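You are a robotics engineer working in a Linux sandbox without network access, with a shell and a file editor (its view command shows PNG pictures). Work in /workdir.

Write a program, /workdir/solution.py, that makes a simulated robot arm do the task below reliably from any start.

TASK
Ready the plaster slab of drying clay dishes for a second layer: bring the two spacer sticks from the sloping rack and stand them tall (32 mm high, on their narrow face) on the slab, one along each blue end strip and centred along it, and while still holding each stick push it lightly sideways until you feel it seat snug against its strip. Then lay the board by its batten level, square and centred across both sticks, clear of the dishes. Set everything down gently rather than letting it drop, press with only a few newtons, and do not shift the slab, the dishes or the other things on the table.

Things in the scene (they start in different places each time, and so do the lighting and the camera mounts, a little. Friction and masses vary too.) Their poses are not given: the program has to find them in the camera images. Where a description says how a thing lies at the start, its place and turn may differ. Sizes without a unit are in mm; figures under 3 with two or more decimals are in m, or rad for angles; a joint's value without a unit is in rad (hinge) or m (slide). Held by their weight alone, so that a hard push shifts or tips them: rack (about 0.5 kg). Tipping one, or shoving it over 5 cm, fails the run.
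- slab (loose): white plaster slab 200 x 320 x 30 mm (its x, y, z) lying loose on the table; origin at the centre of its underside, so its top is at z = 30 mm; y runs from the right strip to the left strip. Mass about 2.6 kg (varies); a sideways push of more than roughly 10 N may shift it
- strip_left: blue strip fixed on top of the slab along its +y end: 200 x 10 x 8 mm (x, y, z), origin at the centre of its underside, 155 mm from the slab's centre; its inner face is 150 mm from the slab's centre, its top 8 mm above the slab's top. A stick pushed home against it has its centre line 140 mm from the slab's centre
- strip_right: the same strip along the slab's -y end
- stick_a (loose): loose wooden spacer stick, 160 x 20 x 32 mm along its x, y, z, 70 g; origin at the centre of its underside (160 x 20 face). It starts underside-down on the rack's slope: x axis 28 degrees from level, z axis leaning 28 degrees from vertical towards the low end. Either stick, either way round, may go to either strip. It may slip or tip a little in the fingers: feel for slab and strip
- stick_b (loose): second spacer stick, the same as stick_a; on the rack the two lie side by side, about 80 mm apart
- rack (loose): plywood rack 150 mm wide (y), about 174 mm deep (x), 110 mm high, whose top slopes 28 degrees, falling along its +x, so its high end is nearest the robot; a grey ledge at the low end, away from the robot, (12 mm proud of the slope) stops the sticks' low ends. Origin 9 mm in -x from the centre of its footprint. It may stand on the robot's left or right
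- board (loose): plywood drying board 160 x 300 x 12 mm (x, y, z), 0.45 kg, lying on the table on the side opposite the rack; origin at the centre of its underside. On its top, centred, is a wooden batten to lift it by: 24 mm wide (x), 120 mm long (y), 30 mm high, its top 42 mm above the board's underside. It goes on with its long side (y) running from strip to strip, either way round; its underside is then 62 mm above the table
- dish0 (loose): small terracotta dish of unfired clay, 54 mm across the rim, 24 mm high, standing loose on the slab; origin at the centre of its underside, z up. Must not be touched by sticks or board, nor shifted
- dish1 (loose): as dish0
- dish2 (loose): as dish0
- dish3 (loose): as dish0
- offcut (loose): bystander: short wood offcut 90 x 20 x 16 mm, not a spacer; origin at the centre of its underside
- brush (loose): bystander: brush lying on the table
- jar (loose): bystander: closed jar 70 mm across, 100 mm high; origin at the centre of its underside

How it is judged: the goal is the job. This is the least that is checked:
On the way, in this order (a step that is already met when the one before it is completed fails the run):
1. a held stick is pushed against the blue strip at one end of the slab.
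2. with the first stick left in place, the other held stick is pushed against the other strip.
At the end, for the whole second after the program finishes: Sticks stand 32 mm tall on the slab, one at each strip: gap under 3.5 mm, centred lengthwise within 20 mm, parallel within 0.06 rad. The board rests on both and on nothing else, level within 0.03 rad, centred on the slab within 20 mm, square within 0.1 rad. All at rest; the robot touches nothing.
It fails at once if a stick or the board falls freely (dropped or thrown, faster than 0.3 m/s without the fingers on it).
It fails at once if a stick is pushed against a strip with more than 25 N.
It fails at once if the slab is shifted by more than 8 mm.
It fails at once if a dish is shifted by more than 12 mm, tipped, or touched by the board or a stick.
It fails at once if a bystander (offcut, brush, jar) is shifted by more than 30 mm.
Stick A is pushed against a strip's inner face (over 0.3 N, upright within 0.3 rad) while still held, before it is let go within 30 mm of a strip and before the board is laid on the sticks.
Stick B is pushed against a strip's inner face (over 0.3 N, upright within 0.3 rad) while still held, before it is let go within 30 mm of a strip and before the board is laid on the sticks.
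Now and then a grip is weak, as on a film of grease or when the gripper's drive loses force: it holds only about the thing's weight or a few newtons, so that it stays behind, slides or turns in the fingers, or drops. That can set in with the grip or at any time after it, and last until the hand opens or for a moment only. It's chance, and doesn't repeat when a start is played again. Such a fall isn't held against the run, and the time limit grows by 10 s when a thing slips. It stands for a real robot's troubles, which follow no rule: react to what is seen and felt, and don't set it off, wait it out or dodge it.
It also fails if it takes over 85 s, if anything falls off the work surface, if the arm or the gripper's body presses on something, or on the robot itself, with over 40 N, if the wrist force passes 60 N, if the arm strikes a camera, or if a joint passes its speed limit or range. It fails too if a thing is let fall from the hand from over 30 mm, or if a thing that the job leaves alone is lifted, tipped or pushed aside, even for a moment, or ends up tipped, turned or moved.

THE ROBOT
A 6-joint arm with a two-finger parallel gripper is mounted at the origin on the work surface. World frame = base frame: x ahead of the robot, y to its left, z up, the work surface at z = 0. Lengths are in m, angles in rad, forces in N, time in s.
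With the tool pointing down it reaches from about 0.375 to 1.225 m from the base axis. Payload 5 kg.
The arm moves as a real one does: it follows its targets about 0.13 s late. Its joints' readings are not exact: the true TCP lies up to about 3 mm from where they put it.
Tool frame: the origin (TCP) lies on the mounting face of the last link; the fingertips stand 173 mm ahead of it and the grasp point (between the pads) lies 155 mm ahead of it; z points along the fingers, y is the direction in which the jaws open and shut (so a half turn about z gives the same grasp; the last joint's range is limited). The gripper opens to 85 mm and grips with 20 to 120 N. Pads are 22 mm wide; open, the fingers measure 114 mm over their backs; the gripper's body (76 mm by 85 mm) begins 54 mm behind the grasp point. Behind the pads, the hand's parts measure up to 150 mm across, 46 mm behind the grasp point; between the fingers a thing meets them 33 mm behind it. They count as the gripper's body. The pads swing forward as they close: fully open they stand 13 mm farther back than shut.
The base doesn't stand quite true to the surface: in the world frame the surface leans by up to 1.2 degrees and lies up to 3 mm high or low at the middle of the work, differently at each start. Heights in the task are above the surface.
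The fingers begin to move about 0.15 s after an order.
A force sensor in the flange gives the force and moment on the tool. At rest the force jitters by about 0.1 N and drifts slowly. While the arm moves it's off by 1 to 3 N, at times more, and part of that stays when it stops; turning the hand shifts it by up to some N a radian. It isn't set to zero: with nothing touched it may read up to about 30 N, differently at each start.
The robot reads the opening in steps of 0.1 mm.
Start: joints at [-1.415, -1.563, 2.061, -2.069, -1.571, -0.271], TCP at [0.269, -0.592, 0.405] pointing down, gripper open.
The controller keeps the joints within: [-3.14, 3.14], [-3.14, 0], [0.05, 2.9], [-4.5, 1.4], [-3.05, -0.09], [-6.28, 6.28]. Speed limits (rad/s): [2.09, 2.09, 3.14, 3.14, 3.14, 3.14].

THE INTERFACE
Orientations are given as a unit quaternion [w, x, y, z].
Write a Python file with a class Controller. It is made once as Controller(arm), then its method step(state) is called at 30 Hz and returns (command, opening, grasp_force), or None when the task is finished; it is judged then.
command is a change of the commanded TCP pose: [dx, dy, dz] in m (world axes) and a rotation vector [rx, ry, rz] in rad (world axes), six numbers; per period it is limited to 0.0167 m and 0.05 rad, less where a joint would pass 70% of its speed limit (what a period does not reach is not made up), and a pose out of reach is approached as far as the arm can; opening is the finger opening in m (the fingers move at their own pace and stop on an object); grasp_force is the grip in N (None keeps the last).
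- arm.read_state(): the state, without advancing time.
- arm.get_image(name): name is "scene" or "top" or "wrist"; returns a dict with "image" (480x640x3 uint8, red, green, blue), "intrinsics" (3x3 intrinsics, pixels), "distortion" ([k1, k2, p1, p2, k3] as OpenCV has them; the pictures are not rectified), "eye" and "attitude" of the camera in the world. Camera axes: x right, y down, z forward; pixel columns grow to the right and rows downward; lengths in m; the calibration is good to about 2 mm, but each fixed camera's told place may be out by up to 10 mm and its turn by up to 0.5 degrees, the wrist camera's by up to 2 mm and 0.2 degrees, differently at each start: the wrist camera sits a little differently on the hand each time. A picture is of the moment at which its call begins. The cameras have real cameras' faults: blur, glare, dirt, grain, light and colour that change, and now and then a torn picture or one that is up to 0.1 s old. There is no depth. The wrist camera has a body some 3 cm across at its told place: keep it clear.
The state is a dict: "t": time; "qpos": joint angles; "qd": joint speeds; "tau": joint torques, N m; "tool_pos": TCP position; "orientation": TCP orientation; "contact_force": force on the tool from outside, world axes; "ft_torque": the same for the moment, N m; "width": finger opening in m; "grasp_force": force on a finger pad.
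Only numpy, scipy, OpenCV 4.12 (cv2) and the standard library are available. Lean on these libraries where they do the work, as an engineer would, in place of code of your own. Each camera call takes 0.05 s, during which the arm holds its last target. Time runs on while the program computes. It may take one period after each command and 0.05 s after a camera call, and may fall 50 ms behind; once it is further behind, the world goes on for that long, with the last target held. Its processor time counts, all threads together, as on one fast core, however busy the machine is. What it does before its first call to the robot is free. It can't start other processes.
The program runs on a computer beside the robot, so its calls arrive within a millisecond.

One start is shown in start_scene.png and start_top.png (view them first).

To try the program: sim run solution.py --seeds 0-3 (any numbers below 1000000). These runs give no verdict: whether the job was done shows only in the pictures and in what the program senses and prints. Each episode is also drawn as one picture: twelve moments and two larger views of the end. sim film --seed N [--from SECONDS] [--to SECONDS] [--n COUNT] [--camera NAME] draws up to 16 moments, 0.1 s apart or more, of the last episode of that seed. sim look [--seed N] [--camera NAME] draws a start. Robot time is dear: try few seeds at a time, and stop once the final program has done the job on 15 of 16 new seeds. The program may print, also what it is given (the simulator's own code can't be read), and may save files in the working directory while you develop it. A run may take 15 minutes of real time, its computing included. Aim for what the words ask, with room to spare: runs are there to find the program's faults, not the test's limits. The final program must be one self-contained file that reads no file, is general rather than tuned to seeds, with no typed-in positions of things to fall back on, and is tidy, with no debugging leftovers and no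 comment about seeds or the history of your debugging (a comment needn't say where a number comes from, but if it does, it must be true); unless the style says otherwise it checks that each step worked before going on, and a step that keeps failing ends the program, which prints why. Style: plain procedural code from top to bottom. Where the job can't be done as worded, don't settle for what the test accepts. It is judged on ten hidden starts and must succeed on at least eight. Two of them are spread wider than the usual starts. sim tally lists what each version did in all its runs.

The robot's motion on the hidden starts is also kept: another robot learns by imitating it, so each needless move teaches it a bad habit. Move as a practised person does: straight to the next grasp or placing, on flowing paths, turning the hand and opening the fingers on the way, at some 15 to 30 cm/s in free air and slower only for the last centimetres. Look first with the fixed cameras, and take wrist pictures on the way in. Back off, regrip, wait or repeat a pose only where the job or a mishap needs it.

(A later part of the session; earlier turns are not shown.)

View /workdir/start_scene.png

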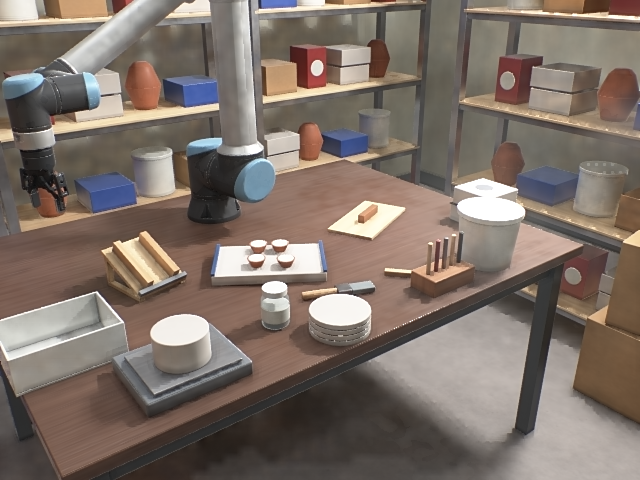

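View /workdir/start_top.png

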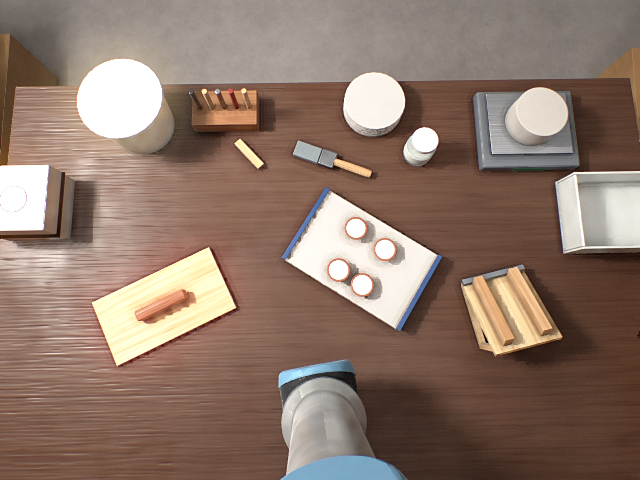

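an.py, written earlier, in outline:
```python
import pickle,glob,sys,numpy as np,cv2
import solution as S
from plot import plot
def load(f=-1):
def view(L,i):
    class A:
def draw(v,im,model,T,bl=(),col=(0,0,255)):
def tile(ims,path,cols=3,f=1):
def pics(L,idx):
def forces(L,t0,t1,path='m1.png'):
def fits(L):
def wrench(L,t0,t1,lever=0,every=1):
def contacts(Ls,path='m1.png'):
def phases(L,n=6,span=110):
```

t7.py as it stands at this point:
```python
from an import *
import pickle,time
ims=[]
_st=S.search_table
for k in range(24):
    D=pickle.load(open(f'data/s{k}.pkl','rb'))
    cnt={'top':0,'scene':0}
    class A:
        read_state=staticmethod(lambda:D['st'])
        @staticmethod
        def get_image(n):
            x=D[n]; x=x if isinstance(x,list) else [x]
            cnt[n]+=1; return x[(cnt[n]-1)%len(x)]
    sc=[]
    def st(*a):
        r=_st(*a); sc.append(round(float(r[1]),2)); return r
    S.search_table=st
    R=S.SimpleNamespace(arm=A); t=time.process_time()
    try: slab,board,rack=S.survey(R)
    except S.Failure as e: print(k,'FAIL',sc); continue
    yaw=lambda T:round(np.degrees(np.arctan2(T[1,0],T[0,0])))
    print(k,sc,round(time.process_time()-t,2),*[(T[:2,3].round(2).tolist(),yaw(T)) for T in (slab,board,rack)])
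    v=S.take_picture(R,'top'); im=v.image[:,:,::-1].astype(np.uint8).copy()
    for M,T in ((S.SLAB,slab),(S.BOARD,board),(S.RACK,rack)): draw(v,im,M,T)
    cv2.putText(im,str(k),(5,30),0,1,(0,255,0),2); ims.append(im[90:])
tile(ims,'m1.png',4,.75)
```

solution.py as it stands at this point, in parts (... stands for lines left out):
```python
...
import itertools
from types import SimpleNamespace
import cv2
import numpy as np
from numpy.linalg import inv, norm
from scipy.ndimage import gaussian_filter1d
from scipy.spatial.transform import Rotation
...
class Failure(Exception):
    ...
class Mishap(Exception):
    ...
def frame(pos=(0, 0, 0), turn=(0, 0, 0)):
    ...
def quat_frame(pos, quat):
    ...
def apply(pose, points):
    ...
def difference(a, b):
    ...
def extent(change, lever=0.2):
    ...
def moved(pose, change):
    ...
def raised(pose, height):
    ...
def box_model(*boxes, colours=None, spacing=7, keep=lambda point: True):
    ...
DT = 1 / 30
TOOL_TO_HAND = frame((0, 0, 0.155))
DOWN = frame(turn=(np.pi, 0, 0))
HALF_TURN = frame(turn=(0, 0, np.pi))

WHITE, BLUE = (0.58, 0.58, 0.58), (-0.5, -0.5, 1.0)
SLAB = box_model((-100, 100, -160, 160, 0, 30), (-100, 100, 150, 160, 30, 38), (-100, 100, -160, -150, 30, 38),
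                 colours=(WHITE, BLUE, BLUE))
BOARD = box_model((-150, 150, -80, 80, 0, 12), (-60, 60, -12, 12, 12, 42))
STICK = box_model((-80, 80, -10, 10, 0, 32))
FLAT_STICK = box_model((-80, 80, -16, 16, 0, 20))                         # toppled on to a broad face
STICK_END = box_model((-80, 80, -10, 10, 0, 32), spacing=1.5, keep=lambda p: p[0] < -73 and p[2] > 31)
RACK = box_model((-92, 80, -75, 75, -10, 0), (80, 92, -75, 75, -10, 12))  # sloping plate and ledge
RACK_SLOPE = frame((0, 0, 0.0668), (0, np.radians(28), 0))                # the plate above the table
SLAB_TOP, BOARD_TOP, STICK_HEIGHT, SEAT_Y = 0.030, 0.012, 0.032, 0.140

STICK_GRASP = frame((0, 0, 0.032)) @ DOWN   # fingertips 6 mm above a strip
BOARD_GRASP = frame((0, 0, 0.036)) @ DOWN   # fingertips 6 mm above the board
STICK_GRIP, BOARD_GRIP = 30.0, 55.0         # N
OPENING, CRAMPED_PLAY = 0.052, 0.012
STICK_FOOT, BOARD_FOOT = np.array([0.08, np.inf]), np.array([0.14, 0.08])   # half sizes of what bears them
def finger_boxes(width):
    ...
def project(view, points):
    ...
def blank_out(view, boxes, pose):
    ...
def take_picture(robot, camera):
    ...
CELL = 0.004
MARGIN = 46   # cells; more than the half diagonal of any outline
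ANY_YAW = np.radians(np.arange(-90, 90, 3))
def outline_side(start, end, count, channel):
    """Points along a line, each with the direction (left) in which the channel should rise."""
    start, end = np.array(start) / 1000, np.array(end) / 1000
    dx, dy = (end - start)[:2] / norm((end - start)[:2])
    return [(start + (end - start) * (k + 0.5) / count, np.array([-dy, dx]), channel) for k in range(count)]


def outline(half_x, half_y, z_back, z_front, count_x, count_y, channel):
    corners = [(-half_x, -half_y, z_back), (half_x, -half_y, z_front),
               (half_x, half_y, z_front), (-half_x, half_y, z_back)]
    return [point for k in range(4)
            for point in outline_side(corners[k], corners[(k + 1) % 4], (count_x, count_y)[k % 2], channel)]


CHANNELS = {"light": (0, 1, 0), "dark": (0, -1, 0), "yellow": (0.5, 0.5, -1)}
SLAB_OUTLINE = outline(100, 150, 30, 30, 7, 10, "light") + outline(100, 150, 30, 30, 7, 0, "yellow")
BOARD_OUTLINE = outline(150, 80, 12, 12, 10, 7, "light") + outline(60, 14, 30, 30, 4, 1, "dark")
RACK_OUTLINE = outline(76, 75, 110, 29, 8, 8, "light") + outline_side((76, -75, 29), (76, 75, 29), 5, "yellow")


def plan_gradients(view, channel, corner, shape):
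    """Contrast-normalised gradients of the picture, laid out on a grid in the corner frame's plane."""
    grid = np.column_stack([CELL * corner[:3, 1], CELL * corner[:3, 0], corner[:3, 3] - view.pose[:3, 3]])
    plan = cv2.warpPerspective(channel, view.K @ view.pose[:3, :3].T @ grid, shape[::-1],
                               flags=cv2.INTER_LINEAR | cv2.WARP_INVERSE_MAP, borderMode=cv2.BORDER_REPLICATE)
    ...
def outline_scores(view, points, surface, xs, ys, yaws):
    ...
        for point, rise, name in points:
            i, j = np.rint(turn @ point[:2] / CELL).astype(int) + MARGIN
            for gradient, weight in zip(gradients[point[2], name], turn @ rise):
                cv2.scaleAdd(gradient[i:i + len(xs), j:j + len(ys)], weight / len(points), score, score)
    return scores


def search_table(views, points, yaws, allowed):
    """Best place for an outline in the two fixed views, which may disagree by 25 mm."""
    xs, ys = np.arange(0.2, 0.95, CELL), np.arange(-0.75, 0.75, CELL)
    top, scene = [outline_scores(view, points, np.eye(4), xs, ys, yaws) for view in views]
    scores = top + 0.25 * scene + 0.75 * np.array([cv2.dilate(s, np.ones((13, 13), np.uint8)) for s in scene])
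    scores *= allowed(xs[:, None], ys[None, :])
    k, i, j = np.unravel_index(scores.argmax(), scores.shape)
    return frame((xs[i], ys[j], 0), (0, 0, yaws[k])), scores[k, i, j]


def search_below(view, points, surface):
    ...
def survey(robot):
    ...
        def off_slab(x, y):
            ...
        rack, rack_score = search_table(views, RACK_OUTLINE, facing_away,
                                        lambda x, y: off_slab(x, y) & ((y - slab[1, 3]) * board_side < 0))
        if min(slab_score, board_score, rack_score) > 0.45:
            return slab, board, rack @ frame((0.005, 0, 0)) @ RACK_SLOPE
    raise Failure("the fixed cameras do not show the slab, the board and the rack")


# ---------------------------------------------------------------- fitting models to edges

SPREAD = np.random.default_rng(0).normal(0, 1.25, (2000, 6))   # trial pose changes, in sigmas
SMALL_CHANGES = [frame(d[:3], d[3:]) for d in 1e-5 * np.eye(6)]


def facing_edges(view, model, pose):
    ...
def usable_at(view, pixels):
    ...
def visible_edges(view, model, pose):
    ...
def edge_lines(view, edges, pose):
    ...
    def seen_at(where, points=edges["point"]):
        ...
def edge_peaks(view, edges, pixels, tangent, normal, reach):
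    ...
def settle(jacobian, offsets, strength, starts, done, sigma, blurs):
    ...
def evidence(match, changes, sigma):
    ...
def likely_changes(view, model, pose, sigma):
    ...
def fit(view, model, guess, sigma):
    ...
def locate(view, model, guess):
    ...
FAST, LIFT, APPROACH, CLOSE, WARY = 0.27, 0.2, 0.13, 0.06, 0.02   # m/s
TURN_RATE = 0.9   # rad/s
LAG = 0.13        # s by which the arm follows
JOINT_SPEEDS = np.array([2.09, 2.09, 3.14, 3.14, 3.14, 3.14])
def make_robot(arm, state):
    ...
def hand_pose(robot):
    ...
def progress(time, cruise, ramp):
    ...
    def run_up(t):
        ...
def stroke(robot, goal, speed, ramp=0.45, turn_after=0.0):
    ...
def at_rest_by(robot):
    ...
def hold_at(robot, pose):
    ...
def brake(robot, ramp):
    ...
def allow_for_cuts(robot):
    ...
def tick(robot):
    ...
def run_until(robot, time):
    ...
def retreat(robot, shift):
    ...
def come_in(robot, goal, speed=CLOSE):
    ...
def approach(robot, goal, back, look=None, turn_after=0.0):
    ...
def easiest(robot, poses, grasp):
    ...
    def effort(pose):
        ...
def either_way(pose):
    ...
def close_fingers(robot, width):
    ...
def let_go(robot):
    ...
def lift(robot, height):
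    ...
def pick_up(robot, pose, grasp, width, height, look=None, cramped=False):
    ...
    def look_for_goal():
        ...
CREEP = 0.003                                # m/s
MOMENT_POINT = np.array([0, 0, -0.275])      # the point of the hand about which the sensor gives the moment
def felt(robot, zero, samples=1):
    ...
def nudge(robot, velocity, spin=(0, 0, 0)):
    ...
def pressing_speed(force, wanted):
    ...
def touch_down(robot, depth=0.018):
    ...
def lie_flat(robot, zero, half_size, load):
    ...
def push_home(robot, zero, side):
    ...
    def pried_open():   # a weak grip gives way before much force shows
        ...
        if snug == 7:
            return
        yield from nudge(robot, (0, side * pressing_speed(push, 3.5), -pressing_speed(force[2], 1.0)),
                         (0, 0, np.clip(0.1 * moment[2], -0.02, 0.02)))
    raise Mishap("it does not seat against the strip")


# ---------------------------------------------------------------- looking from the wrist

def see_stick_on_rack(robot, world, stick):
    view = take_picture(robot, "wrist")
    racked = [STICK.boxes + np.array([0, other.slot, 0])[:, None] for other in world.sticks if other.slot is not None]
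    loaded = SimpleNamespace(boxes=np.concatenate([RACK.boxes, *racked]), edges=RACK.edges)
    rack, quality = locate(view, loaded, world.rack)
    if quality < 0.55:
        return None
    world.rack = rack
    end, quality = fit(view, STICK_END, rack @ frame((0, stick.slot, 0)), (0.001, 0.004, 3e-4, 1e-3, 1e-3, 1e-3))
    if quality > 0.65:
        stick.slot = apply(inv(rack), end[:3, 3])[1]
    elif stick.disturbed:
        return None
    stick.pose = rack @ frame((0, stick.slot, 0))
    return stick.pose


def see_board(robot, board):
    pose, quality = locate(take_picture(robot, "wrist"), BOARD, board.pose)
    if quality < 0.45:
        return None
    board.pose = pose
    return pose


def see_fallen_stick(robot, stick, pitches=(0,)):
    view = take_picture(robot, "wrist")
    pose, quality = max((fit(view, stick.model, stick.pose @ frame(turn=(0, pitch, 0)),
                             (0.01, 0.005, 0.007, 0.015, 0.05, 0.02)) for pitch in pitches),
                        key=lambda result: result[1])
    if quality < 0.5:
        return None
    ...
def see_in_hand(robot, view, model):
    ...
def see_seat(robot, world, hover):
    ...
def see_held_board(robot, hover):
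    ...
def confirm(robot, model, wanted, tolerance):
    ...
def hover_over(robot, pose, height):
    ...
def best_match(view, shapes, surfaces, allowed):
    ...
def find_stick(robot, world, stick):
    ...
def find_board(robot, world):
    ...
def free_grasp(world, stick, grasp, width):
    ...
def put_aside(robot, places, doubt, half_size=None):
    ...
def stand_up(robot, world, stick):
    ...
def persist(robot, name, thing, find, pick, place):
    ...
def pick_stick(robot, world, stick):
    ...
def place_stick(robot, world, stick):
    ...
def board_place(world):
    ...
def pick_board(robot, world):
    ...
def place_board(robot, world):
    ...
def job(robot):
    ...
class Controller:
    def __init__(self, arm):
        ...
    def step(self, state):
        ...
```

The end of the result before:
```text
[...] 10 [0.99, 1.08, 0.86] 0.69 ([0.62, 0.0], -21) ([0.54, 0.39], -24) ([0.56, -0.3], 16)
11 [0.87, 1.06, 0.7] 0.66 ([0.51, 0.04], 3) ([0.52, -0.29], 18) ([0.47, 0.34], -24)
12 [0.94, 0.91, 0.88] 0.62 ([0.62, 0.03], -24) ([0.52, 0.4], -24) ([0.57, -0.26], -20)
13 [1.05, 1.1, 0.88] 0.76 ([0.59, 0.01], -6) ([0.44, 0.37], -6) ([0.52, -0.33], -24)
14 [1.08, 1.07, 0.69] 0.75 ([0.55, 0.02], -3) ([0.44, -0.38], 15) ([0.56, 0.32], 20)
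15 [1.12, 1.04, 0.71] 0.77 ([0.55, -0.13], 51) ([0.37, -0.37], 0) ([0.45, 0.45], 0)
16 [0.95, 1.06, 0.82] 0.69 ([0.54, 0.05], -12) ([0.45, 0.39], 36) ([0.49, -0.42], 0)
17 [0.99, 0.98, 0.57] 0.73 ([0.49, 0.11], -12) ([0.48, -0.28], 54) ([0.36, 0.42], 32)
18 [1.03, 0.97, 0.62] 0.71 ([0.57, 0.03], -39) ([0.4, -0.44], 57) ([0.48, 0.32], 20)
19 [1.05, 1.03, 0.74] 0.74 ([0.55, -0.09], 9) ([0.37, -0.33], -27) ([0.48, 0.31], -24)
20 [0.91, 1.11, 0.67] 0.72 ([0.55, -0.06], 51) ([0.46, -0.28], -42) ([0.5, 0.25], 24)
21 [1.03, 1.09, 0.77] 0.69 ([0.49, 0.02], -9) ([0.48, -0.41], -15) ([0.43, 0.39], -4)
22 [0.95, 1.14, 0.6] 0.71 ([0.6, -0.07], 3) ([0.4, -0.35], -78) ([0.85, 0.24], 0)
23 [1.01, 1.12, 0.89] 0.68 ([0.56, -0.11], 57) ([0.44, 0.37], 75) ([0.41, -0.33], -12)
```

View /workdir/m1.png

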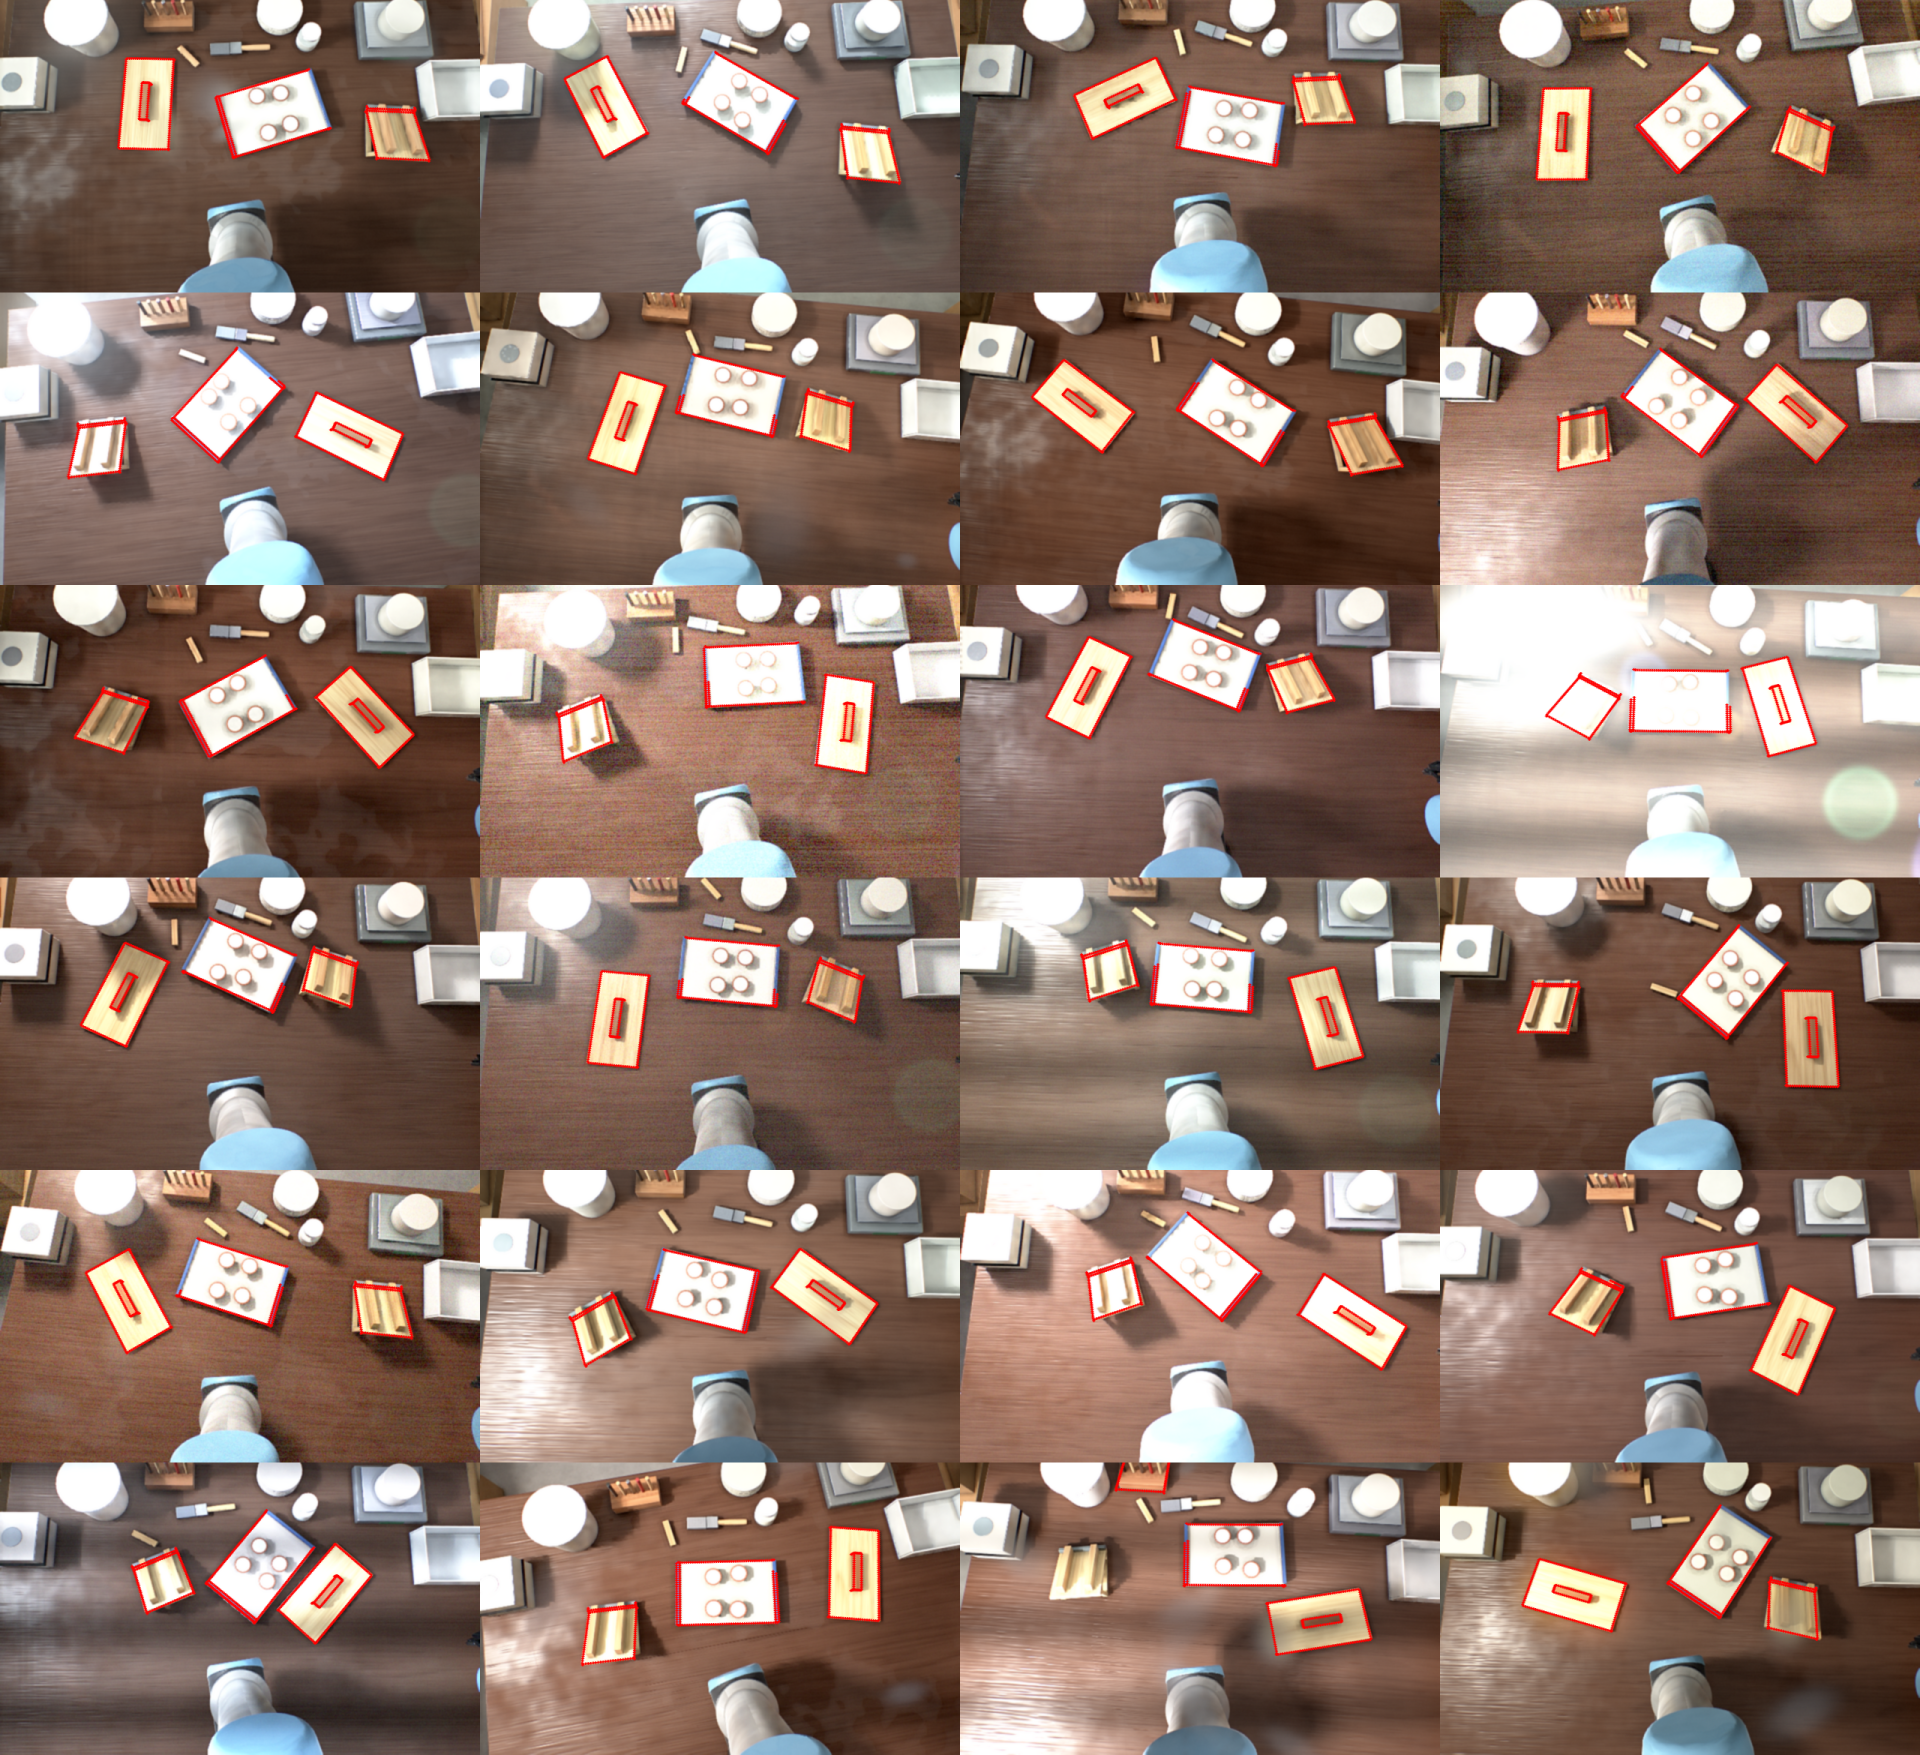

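```bash
cd /workdir && cat > t8.py <<'E'
from an import *
import pickle,time
def views(k):
    D=pickle.load(open(f'data/s{k}.pkl','rb'))
    class A:
        read_state=staticmethod(lambda:D['st'])
        get_image=staticmethod(lambda n:D[n][0])
    R=S.SimpleNamespace(arm=A); return R,[S.take_picture(R,n) for n in ('top','scene')]
if __name__=='__main__':
  ims=[]
  for k in (22,7,17,9,18,14,0,3,11):
    R,vs=views(k); slab,_=S.search_table(vs,S.SLAB_OUTLINE,S.ANY_YAW,lambda x,y:abs(y)<.35)
    sg=-1 if k in(0,3) else 1
    rack,sc=S.search_table(vs,S.RACK_OUTLINE,np.radians(np.arange(-72,73,4)),lambda x,y:(x<.7)&(sg*y>.22))
    print(k,sc,rack[:2,3],[float(S.outline_scores(v,S.RACK_OUTLINE,np.eye(4),rack[0,3]+np.arange(-6,7)*.004,rack[1,3]+np.arange(-6,7)*.004,[np.arctan2(rack[1,0],rack[0,0])]).max().round(2)) for v in vs])
    for v in vs:
        P=S.project(v,S.apply(rack,np.array([p for p,_,_ in S.RACK_OUTLINE]))); c=P.mean(0).astype(int)
        im=cv2.resize(cv2.getRectSubPix(v.image[:,:,::-1].copy(),(107,107),tuple(map(float,c))),None,fx=3,fy=3,interpolation=cv2.INTER_CUBIC).clip(0,255).astype(np.uint8)
        for p in P: cv2.circle(im,tuple(((p-c+53.5)*3).astype(int)),2,(0,0,255),-1)
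        ims.append(im)
  tile(ims,'m1.png',6)
E
python3 t8.py
```

View /workdir/m1.png

```text
22 0.43167198 [0.5   0.406] [0.4099999964237213, 0.07000000029802322]
7 0.53051984 [0.42  0.314] [0.46000000834465027, 0.11999999731779099]
17 0.56958824 [0.36  0.414] [0.4300000071525574, 0.20999999344348907]
9 0.6090996 [0.46  0.458] [0.4300000071525574, 0.23000000417232513]
18 0.6187734 [0.476 0.314] [0.46000000834465027, 0.1899999976158142]
14 0.68542373 [0.556 0.314] [0.46000000834465027, 0.27000001072883606]
0 0.88311785 [ 0.448 -0.45 ] [0.47999998927116394, 0.46000000834465027]
3 0.9446357 [ 0.4   -0.346] [0.4699999988079071, 0.47999998927116394]
11 0.7033762 [0.468 0.338] [0.3100000023841858, 0.4300000071525574]
```

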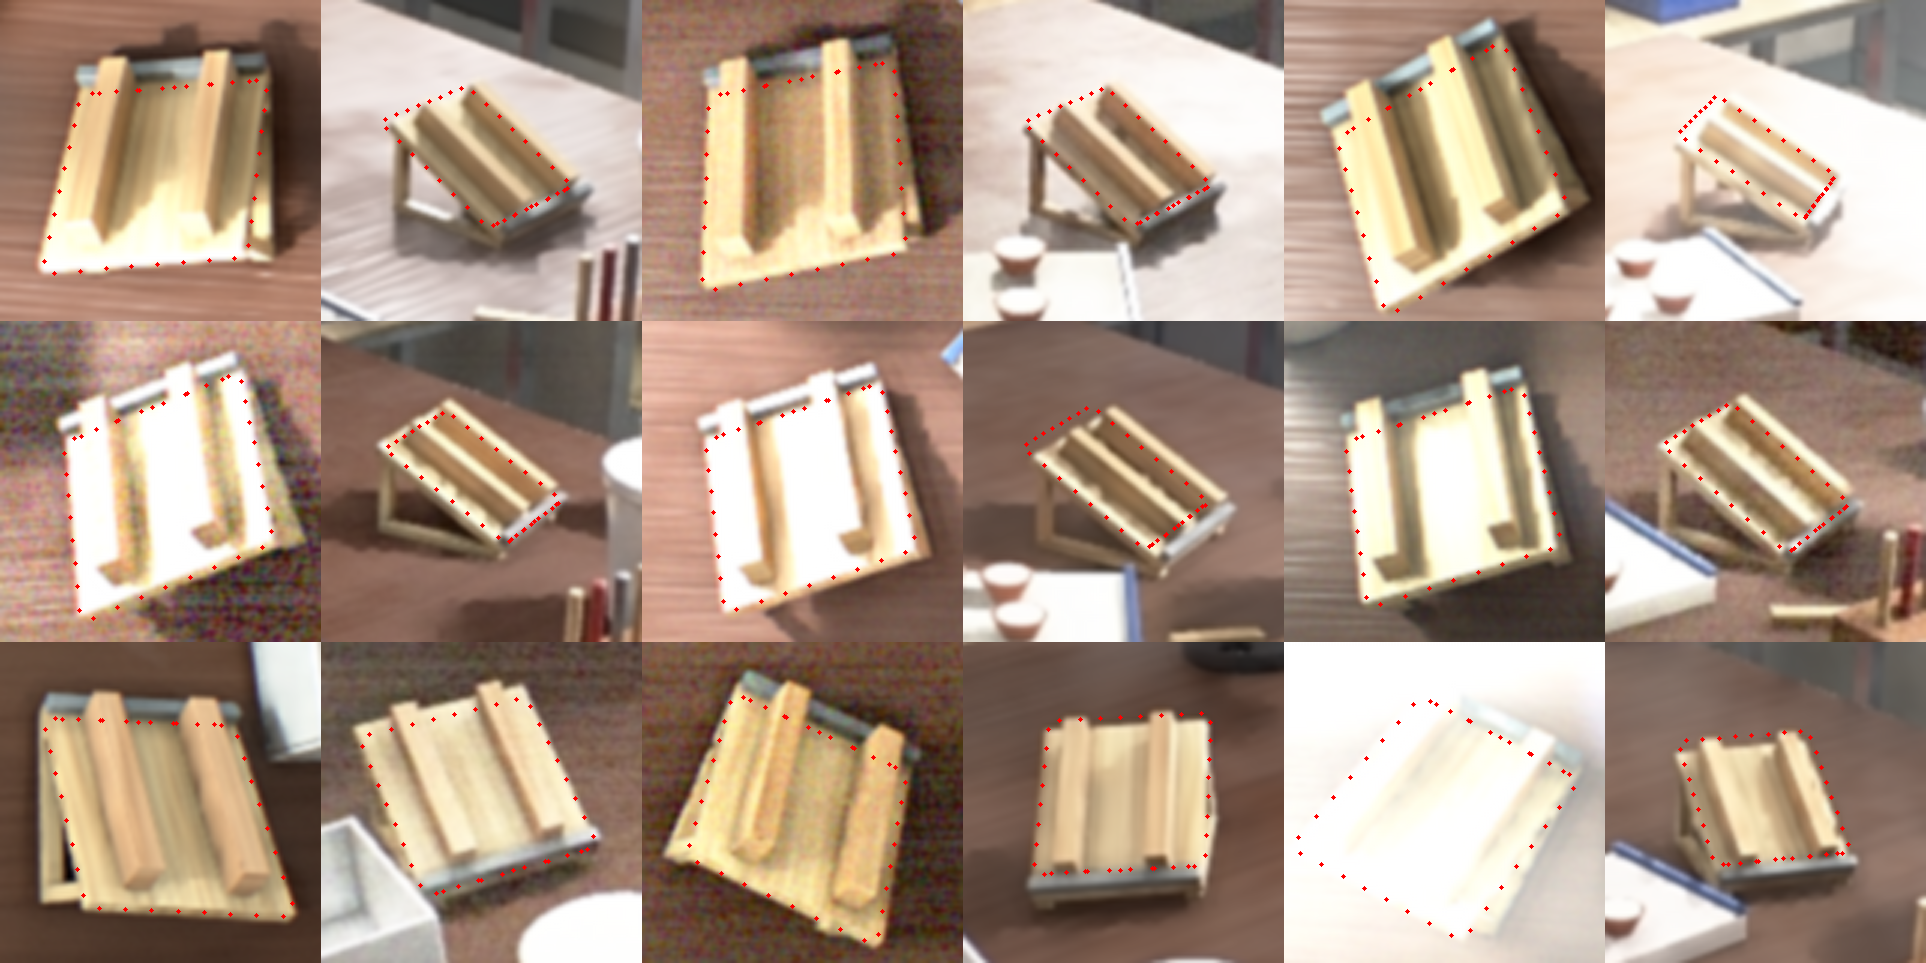

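```bash
cd /workdir && cat > t9.py <<'E'
from t8 import *
import itertools
from multiprocessing import Pool
S.CHANNELS.update({'wood':(0,1,-1),'mix':(-0.25,1.25,-0.6)})
o=S.outline; side=S.outline_side
def stick_lines(ch,n=4):
    out=[]
    for y in (-40,40):
        P=lambda s,yy,h:S.apply(S.frame((.005,0,0))@S.RACK_SLOPE,np.array([s,yy,h])/1000)*1000
        out+=side(P(-80,y-10,32),P(80,y-10,32),n,ch)+side(P(80,y+10,32),P(-80,y+10,32),n,ch)
    return out
V={'old':S.RACK_OUTLINE,
 'l+y':o(76,75,110,29,8,8,'light')+o(76,75,110,29,8,8,'yellow'),
 'y':o(76,75,110,29,8,8,'yellow'),
 'wood':o(76,75,110,29,8,8,'wood'),
 'l+wood':o(76,75,110,29,8,8,'light')+o(76,75,110,29,8,8,'wood'),
 'l+wood+st':o(76,75,110,29,8,8,'light')+o(76,75,110,29,8,8,'wood')+stick_lines('light'),
 'old+st':S.RACK_OUTLINE+stick_lines('light'),
}
xs, ys = np.arange(0.2, 0.95, S.CELL), np.arange(-0.75, 0.75, S.CELL); yaws=np.radians(np.arange(-72,73,4))
def one(k):
    R,vs=views(k); slab,board,rack=S.survey(R)
    if k==22: rack=S.frame((.5,.406,0))
    X,Y=xs[:,None],ys[None,:]
    ok=(np.hypot(X-slab[0,3],Y-slab[1,3])>.17)&((Y-slab[1,3])*(board[1,3]-slab[1,3])<0); near=np.hypot(X-rack[0,3],Y-rack[1,3])<.03; far=ok&(np.hypot(X-rack[0,3],Y-rack[1,3])>.05)
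    out={}
    for n,pts in V.items():
        top,scene=[S.outline_scores(v,pts,np.eye(4),xs,ys,yaws) for v in vs]
        sc2=.25*scene+.75*np.array([cv2.dilate(s,np.ones((13,13),np.uint8)) for s in scene])
        for w in (1,.5):
            m=(top+w*sc2).max(0); out[n,w]=(m[near].max(),m[far].max())
    return out
if __name__=='__main__':
    res=Pool(6).map(one,range(24))
    for key in res[0]:
        a=np.array([r[key] for r in res]); r=a[:,0]/a[:,1]; i=np.argsort(r)[:5]
        print(key,'true min',a[:,0].min().round(2),'false max',a[:,1].max().round(2),'ratio',r[i].round(2),i,'median',np.median(r).round(2))
E
python3 t9.py
```

```text
('old', 1) true min 0.43 false max 0.61 ratio [0.72 1.22 1.23 1.32 1.33] [22  7 14 18 20] median 1.55
('old', 0.5) true min 0.42 false max 0.48 ratio [0.87 1.34 1.44 1.46 1.47] [22 14 19 20 17] median 1.62
('l+y', 1) true min 0.35 false max 0.58 ratio [0.65 0.78 1.05 1.07 1.17] [18 22 17  9  4] median 1.46
('l+y', 0.5) true min 0.27 false max 0.5 ratio [0.62 0.74 1.01 1.05 1.09] [18 22  9 17  4] median 1.58
('y', 1) true min 0.46 false max 0.7 ratio [0.81 0.83 0.88 0.88 1.05] [18 20  4 21 11] median 1.2
('y', 0.5) true min 0.36 false max 0.58 ratio [0.64 0.73 0.77 0.79 0.85] [18 21 20  4  9] median 1.22
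('wood', 1) true min 0.51 false max 0.63 ratio [0.82 1.01 1.1  1.13 1.19] [18  4 20 21 11] median 1.48
('wood', 0.5) true min 0.35 false max 0.52 ratio [0.67 0.87 0.98 1.01 1.04] [18  4 21 11 20] median 1.52
('l+wood', 1) true min 0.39 false max 0.56 ratio [0.76 0.9  1.24 1.3  1.32] [18 22  9 17 11] median 1.59
('l+wood', 0.5) true min 0.3 false max 0.46 ratio [0.71 0.85 1.12 1.28 1.28] [18 22  9 17  4] median 1.71
('l+wood+st', 1) true min 0.4 false max 0.58 ratio [0.92 1.2  1.29 1.36 1.38] [18 22 11  4  9] median 1.62
('l+wood+st', 0.5) true min 0.3 false max 0.38 ratio [0.86 1.11 1.27 1.32 1.45] [18 22  9 11 17] median 1.75
('old+st', 1) true min 0.46 false max 0.64 ratio [1.04 1.35 1.41 1.43 1.47] [22  8 11 15 19] median 1.59
('old+st', 0.5) true min 0.42 false max 0.42 ratio [1.18 1.47 1.51 1.58 1.64] [22 15 11  8 23] median 1.74
```

```bash
cd /workdir && cat > t10.py <<'E'
from t9 import *
import time
LOADED=S.box_model((-92, 80, -75, 75, -10, 0), (80, 92, -75, 75, -10, 12),(-80,80,30,50,0,32),(-80,80,-50,-30,0,32))
def one(k):
    R,vs=views(k); slab,board,rack=S.survey(R)
    if k==22: rack=S.frame((.5,.406,0))
    X,Y=xs[:,None],ys[None,:]
    ok=(np.hypot(X-slab[0,3],Y-slab[1,3])>.17)&((Y-slab[1,3])*(board[1,3]-slab[1,3])<0)
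    top,scene=[S.outline_scores(v,V['old+st'],np.eye(4),xs,ys,yaws) for v in vs]
    sc=(top+.5*(.25*scene+.75*np.array([cv2.dilate(s,np.ones((13,13),np.uint8)) for s in scene])))*ok
    out=[]
    for _ in range(5):
        a,i,j=np.unravel_index(sc.argmax(),sc.shape); g=S.frame((xs[i],ys[j],0),(0,0,yaws[a]))@S.frame((.005,0,0))@S.RACK_SLOPE
        t=time.process_time()
        q=[S.fit(v,LOADED,g,(s,s,s/2,.002,.002,.04))[1] for v,s in zip(vs,(.005,.012))]
        out.append(('T' if np.hypot(*(g-rack)[:2,3])<.03 else 'f',*np.round([sc[a,i,j],*q],2).tolist())); sc[:,max(i-12,0):i+13,max(j-12,0):j+13]=0
    return out,round(time.process_time()-t,3)
if __name__=='__main__':
    for k,r in enumerate(Pool(6).map(one,range(24))): print(k,r)
E
python3 t10.py
```

```text
0 ([('T', 0.61, 0.6, 0.78), ('f', 0.32, 0.24, 0.36), ('f', 0.31, 0.29, 0.41), ('f', 0.29, 0.31, 0.41), ('f', 0.29, 0.26, 0.32)], 0.198)
1 ([('T', 0.57, 0.66, 0.8), ('f', 0.33, 0.3, 0.78), ('f', 0.28, 0.31, 0.81), ('f', 0.27, 0.3, 0.32), ('f', 0.26, 0.22, 0.33)], 0.196)
2 ([('T', 0.64, 0.73, 0.82), ('f', 0.35, 0.38, 0.74), ('f', 0.28, 0.25, 0.3), ('f', 0.26, 0.34, 0.36), ('f', 0.26, 0.24, 0.38)], 0.209)
3 ([('T', 0.64, 0.67, 0.8), ('f', 0.32, 0.45, 0.79), ('f', 0.3, 0.33, 0.34), ('f', 0.29, 0.37, 0.33), ('f', 0.28, 0.28, 0.31)], 0.211)
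4 ([('T', 0.58, 0.69, 0.8), ('f', 0.3, 0.32, 0.74), ('f', 0.28, 0.3, 0.72), ('f', 0.26, 0.39, 0.82), ('f', 0.24, 0.37, 0.41)], 0.225)
5 ([('T', 0.58, 0.61, 0.69), ('f', 0.3, 0.28, 0.29), ('f', 0.27, 0.32, 0.37), ('f', 0.26, 0.24, 0.16), ('f', 0.26, 0.23, 0.34)], 0.192)
6 ([('T', 0.65, 0.7, 0.85), ('f', 0.31, 0.25, 0.31), ('f', 0.29, 0.37, 0.78), ('f', 0.28, 0.23, 0.34), ('f', 0.27, 0.33, 0.35)], 0.165)
7 ([('T', 0.46, 0.67, 0.61), ('f', 0.24, 0.49, 0.55), ('f', 0.24, 0.44, 0.4), ('f', 0.24, 0.42, 0.37), ('f', 0.23, 0.41, 0.62)], 0.237)
8 ([('T', 0.67, 0.72, 0.85), ('f', 0.42, 0.4, 0.83), ('f', 0.29, 0.29, 0.61), ('f', 0.28, 0.4, 0.42), ('f', 0.28, 0.21, 0.36)], 0.238)
9 ([('T', 0.49, 0.64, 0.86), ('f', 0.26, 0.49, 0.63), ('f', 0.26, 0.37, 0.36), ('f', 0.23, 0.32, 0.37), ('f', 0.23, 0.28, 0.33)], 0.183)
10 ([('T', 0.6, 0.66, 0.76), ('f', 0.33, 0.36, 0.62), ('f', 0.28, 0.29, 0.28), ('f', 0.27, 0.34, 0.39), ('f', 0.27, 0.27, 0.38)], 0.21)
11 ([('T', 0.49, 0.4, 0.7), ('f', 0.3, 0.21, 0.65), ('f', 0.26, 0.23, 0.6), ('f', 0.22, 0.28, 0.37), ('f', 0.21, 0.28, 0.65)], 0.319)
12 ([('T', 0.58, 0.75, 0.84), ('f', 0.31, 0.38, 0.7), ('f', 0.31, 0.34, 0.35), ('f', 0.28, 0.32, 0.41), ('f', 0.28, 0.25, 0.32)], 0.233)
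13 ([('T', 0.55, 0.76, 0.79), ('f', 0.33, 0.38, 0.36), ('f', 0.28, 0.36, 0.27), ('f', 0.28, 0.27, 0.38), ('f', 0.26, 0.41, 0.74)], 0.244)
14 ([('T', 0.51, 0.71, 0.84), ('f', 0.27, 0.39, 0.43), ('f', 0.26, 0.29, 0.33), ('f', 0.24, 0.48, 0.32), ('f', 0.24, 0.2, 0.39)], 0.245)
15 ([('T', 0.5, 0.7, 0.82), ('f', 0.3, 0.4, 0.77), ('f', 0.28, 0.16, 0.46), ('f', 0.28, 0.23, 0.31), ('f', 0.26, 0.32, 0.8)], 0.169)
16 ([('T', 0.55, 0.68, 0.7), ('f', 0.34, 0.41, 0.69), ('f', 0.32, 0.56, 0.69), ('f', 0.29, 0.31, 0.28), ('f', 0.27, 0.4, 0.36)], 0.282)
17 ([('T', 0.44, 0.63, 0.66), ('f', 0.26, 0.39, 0.39), ('f', 0.25, 0.17, 0.28), ('f', 0.24, 0.28, 0.27), ('f', 0.23, 0.28, 0.25)], 0.21)
18 ([('T', 0.46, 0.68, 0.88), ('f', 0.27, 0.45, 0.38), ('f', 0.27, 0.39, 0.87), ('f', 0.26, 0.19, 0.31), ('f', 0.23, 0.22, 0.25)], 0.19)
19 ([('T', 0.5, 0.77, 0.81), ('f', 0.29, 0.35, 0.36), ('f', 0.28, 0.32, 0.33), ('f', 0.26, 0.35, 0.73), ('f', 0.25, 0.34, 0.4)], 0.234)
20 ([('T', 0.5, 0.79, 0.82), ('f', 0.3, 0.34, 0.32), ('f', 0.27, 0.27, 0.25), ('f', 0.25, 0.22, 0.25), ('f', 0.24, 0.32, 0.29)], 0.248)
21 ([('T', 0.55, 0.73, 0.67), ('f', 0.29, 0.53, 0.6), ('f', 0.28, 0.28, 0.65), ('f', 0.27, 0.37, 0.25), ('f', 0.25, 0.29, 0.14)], 0.205)
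22 ([('T', 0.42, 0.68, 0.69), ('f', 0.36, 0.41, 0.45), ('f', 0.27, 0.24, 0.34), ('f', 0.24, 0.27, 0.25), ('f', 0.24, 0.25, 0.37)], 0.157)
23 ([('T', 0.52, 0.57, 0.85), ('f', 0.32, 0.25, 0.33), ('f', 0.3, 0.27, 0.75), ('f', 0.29, 0.31, 0.37), ('f', 0.28, 0.19, 0.32)], 0.204)
```

```bash
cd /workdir && python3 - <<'E'
s=open('solution.py').read()
def rep(a,b):
    global s
    assert s.count(a)==1,a
    s=s.replace(a,b)
rep('''def outline(half_x, half_y, z_back, z_front, count_x, count_y, channel):
    corners = [(-half_x, -half_y, z_back), (half_x, -half_y, z_front),
               (half_x, half_y, z_front), (-half_x, half_y, z_back)]
''','''def outline(half_x, half_y, z_back, z_front, count_x, count_y, channel, middle=(0, 0, 0)):
    corners = np.add(middle, [(-half_x, -half_y, z_back), (half_x, -half_y, z_front),
                              (half_x, half_y, z_front), (-half_x, half_y, z_back)])
''')
rep('''RACK_OUTLINE = outline(76, 75, 110, 29, 8, 8, "light") + outline_side((76, -75, 29), (76, 75, 29), 5, "yellow")
''','''RACK_OUTLINE = (outline(76, 75, 110, 29, 8, 8, "light") + outline_side((76, -75, 29), (76, 75, 29), 5, "yellow")
                + [point for y in (-40, 40) for point in outline(71, 10, 133, 57, 4, 0, "light", (20, y, 0))])
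''')
a=s.index('def search_table'); b=s.index('# ---------------------------------------------------------------- fitting models')
s=s[:a]+'''def best_places(scores, surface, xs, ys, yaws, apart):
    """The three best poses, at least so many cells apart, with their scores."""
    for _ in range(3):
        k, i, j = np.unravel_index(scores.argmax(), scores.shape)
        yield surface @ frame((xs[i], ys[j], 0), (0, 0, yaws[k])), scores[k, i, j]
        scores[:, max(i - apart, 0):i + apart + 1, max(j - apart, 0):j + apart + 1] = 0


def search_table(views, points, yaws, allowed):
    """Places for an outline in the two fixed views, which may disagree by 25 mm."""
    xs, ys = np.arange(0.2, 0.95, CELL), np.arange(-0.75, 0.75, CELL)
    top, scene = [outline_scores(view, points, np.eye(4), xs, ys, yaws) for view in views]
    scores = top + 0.15 * scene + 0.4 * np.array([cv2.dilate(s, np.ones((13, 13), np.uint8)) for s in scene])
    return best_places(scores * allowed(xs[:, None], ys[None, :]), np.eye(4), xs, ys, yaws, 12)


def search_below(view, points, surface):
    """Places for an outline on a surface, near the point under the hand."""
    x, y, _ = apply(inv(surface), np.r_[view.hand[:2, 3], surface[2, 3]])
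    xs, ys = np.arange(-0.16, 0.16, CELL) + [[x], [y]]
    return best_places(outline_scores(view, points, surface, xs, ys, ANY_YAW), surface, xs, ys, ANY_YAW, 6)


'''+s[b:]
rep('''# ---------------------------------------------------------------- looking from the wrist

''','''# ---------------------------------------------------------------- looking

def survey(robot):
    """Rough poses of slab, board and rack from the fixed cameras."""
    facing_away = np.radians(np.arange(-72, 73, 4))
    for _ in range(3):
        views = [take_picture(robot, name) for name in ("top", "scene")]
        slab, slab_score = next(search_table(views, SLAB_OUTLINE, ANY_YAW, lambda x, y: abs(y) < 0.35))

        def off_slab(x, y):
            return np.hypot(x - slab[0, 3], y - slab[1, 3]) > 0.17

        board, board_score = next(search_table(views, BOARD_OUTLINE, ANY_YAW, off_slab))

        def opposite_board(x, y):
            return off_slab(x, y) & ((y - slab[1, 3]) * (board[1, 3] - slab[1, 3]) < 0)

        racks = []
        for place, score in search_table(views, RACK_OUTLINE, facing_away, opposite_board):
            _, quality = fit(views[0], FULL_RACK, place @ RACK_SLOPE, (0.005, 0.005, 0.0025, 0.002, 0.002, 0.04))
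            racks.append((place @ RACK_SLOPE, (score + quality) / 2))
        rack, rack_score = max(racks, key=lambda entry: entry[1])
        if min(slab_score, board_score, rack_score) > 0.35:
            return slab, board, rack
    raise Failure("the fixed cameras do not show the slab, the board and the rack")


''')
rep('''RACK = box_model((-92, 80, -75, 75, -10, 0), (80, 92, -75, 75, -10, 12))  # sloping plate and ledge
RACK_SLOPE = frame((0, 0, 0.0668), (0, np.radians(28), 0))                # the plate above the table
''','''PLATE, LEDGE = (-92, 80, -75, 75, -10, 0), (80, 92, -75, 75, -10, 12)
RACK = box_model(PLATE, LEDGE)
FULL_RACK = box_model(PLATE, LEDGE, (-80, 80, 30, 50, 0, 32), (-80, 80, -50, -30, 0, 32), spacing=20)
RACK_SLOPE = frame((0.005, 0, 0.0668), (0, np.radians(28), 0))   # the plate, from the middle of its outline
''')
rep("FLAT_STICK = box_model((-80, 80, -16, 16, 0, 20))                         # toppled on to a broad face","FLAT_STICK = box_model((-80, 80, -16, 16, 0, 20))   # toppled on to a broad face")
open('solution.py','w').write(s)
E
cat > t7.py <<'E'
from an import *
import pickle,time,glob
ims=[]
_bp=S.best_places; _fit=S.fit
sets=[]
for k in range(24):
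    D=pickle.load(open(f'data/s{k}.pkl','rb')); sets.append((k,D['st'],{n:D[n][1] for n in('top','scene')}))
for k,st,P in sets:
    class A:
        read_state=staticmethod(lambda:st); get_image=staticmethod(lambda n:P[n])
    sc=[];qs=[]
    def bp(*a):
        r=list(_bp(*a)); sc.append([round(float(x[1]),2) for x in r]); return iter(r)
    def ft(*a):
        r=_fit(*a); qs.append(round(float(r[1]),2)); return r
    S.best_places=bp; S.fit=ft
    R=S.SimpleNamespace(arm=A); t=time.process_time()
    try: slab,board,rack=S.survey(R)
    except S.Failure as e: print(k,'FAIL',sc); continue
    yaw=lambda T:round(np.degrees(np.arctan2(T[1,0],T[0,0])))
    print(k,sc,qs,round(time.process_time()-t,2),*[(T[:2,3].round(2).tolist(),yaw(T)) for T in (slab,board,rack)])
E
python3 t7.py
```

```text
0 [[0.7, 0.58, 0.49], [0.7, 0.49, 0.44], [0.63, 0.32, 0.31]] [0.64, 0.28, 0.31] 0.86 ([0.54, -0.09], 15) ([0.58, 0.33], -3) ([0.45, -0.45], -4)
1 [[0.82, 0.49, 0.37], [0.75, 0.46, 0.39], [0.58, 0.33, 0.29]] [0.7, 0.26, 0.29] 1.17 ([0.56, -0.03], -33) ([0.57, 0.42], 27) ([0.38, -0.41], -8)
2 [[0.87, 0.51, 0.49], [0.87, 0.48, 0.47], [0.66, 0.36, 0.29]] [0.78, 0.31, 0.23] 1.4 ([0.47, -0.06], -9) ([0.56, 0.3], -63) ([0.56, -0.34], 4)
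3 [[0.84, 0.41, 0.4], [0.87, 0.54, 0.46], [0.66, 0.33, 0.3]] [0.68, 0.42, 0.34] 1.36 ([0.52, -0.01], 36) ([0.52, 0.41], -6) ([0.4, -0.35], -32)
4 [[0.92, 0.47, 0.4], [0.89, 0.42, 0.41], [0.59, 0.3, 0.29]] [0.73, 0.36, 0.31] 1.22 ([0.53, 0.07], 42) ([0.39, -0.31], 57) ([0.44, 0.47], 0)
5 [[0.84, 0.45, 0.45], [0.89, 0.57, 0.48], [0.61, 0.31, 0.29]] [0.63, 0.36, 0.28] 1.33 ([0.57, 0.0], -9) ([0.45, 0.33], -12) ([0.51, -0.3], -12)
6 [[0.86, 0.48, 0.41], [0.75, 0.36, 0.34], [0.67, 0.31, 0.3]] [0.75, 0.29, 0.38] 1.19 ([0.52, -0.08], -27) ([0.49, 0.42], 60) ([0.46, -0.46], 16)
7 [[0.85, 0.52, 0.39], [0.83, 0.39, 0.36], [0.45, 0.24, 0.23]] [0.68, 0.49, 0.53] 1.09 ([0.55, 0.02], -36) ([0.52, -0.36], 48) ([0.42, 0.32], 12)
8 [[0.74, 0.4, 0.36], [0.77, 0.4, 0.35], [0.68, 0.42, 0.31]] [0.7, 0.32, 0.24] 1.06 ([0.5, 0.01], 30) ([0.48, -0.4], 42) ([0.45, 0.4], -16)
9 [[0.76, 0.4, 0.38], [0.85, 0.51, 0.48], [0.49, 0.26, 0.25]] [0.7, 0.4, 0.46] 1.02 ([0.62, -0.08], 0) ([0.44, -0.37], -12) ([0.46, 0.46], 20)
10 [[0.81, 0.38, 0.36], [0.86, 0.43, 0.43], [0.62, 0.35, 0.29]] [0.7, 0.34, 0.35] 1.09 ([0.62, 0.0], -21) ([0.54, 0.39], -24) ([0.56, -0.3], 16)
11 [[0.67, 0.5, 0.38], [0.81, 0.47, 0.37], [0.44, 0.28, 0.25]] [0.31, 0.14, 0.19] 1.09 ([0.51, 0.04], 3) ([0.52, -0.29], 18) ([0.47, 0.33], -20)
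12 [[0.77, 0.41, 0.38], [0.76, 0.43, 0.42], [0.6, 0.33, 0.32]] [0.8, 0.33, 0.31] 1.08 ([0.62, 0.03], -24) ([0.52, 0.4], -24) ([0.56, -0.26], -20)
13 [[0.86, 0.45, 0.4], [0.87, 0.5, 0.44], [0.56, 0.34, 0.29]] [0.78, 0.36, 0.3] 1.07 ([0.59, 0.01], -6) ([0.44, 0.37], -6) ([0.53, -0.32], -24)
14 [[0.87, 0.44, 0.4], [0.85, 0.47, 0.46], [0.52, 0.25, 0.23]] [0.76, 0.36, 0.36] 1.02 ([0.55, 0.02], -3) ([0.44, -0.38], 15) ([0.56, 0.32], 16)
15 [[0.89, 0.41, 0.38], [0.82, 0.55, 0.4], [0.51, 0.31, 0.28]] [0.74, 0.42, 0.26] 1.02 ([0.55, -0.13], 51) ([0.37, -0.37], 0) ([0.45, 0.45], 0)
16 [[0.79, 0.39, 0.39], [0.86, 0.44, 0.44], [0.56, 0.34, 0.33]] [0.76, 0.37, 0.54] 1.05 ([0.54, 0.05], -12) ([0.45, 0.39], 36) ([0.49, -0.42], 0)
17 [[0.8, 0.44, 0.36], [0.79, 0.45, 0.37], [0.45, 0.27, 0.24]] [0.66, 0.38, 0.31] 1.02 ([0.49, 0.11], -12) ([0.48, -0.28], 54) ([0.36, 0.42], 32)
18 [[0.82, 0.39, 0.37], [0.8, 0.44, 0.4], [0.48, 0.27, 0.27]] [0.72, 0.34, 0.47] 1.04 ([0.57, 0.03], -39) ([0.4, -0.44], 57) ([0.48, 0.32], 20)
19 [[0.83, 0.51, 0.48], [0.81, 0.46, 0.43], [0.52, 0.31, 0.29]] [0.76, 0.37, 0.35] 1.04 ([0.55, -0.09], 9) ([0.37, -0.33], -27) ([0.48, 0.31], -24)
20 [[0.78, 0.53, 0.38], [0.88, 0.4, 0.37], [0.55, 0.27, 0.27]] [0.83, 0.39, 0.29] 1.06 ([0.55, -0.06], 51) ([0.46, -0.28], -42) ([0.5, 0.25], 20)
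21 [[0.84, 0.48, 0.45], [0.88, 0.57, 0.46], [0.56, 0.3, 0.29]] [0.74, 0.53, 0.27] 1.14 ([0.49, 0.02], -9) ([0.48, -0.41], -15) ([0.43, 0.39], -4)
22 [[0.79, 0.62, 0.43], [0.9, 0.54, 0.43], [0.45, 0.38, 0.28]] [0.65, 0.39, 0.28] 1.03 ([0.6, -0.07], 3) ([0.4, -0.35], -78) ([0.5, 0.41], 4)
23 [[0.83, 0.36, 0.34], [0.89, 0.49, 0.47], [0.53, 0.33, 0.31]] [0.59, 0.33, 0.24] 1.03 ([0.56, -0.11], 57) ([0.44, 0.36], 75) ([0.41, -0.34], -12)
```

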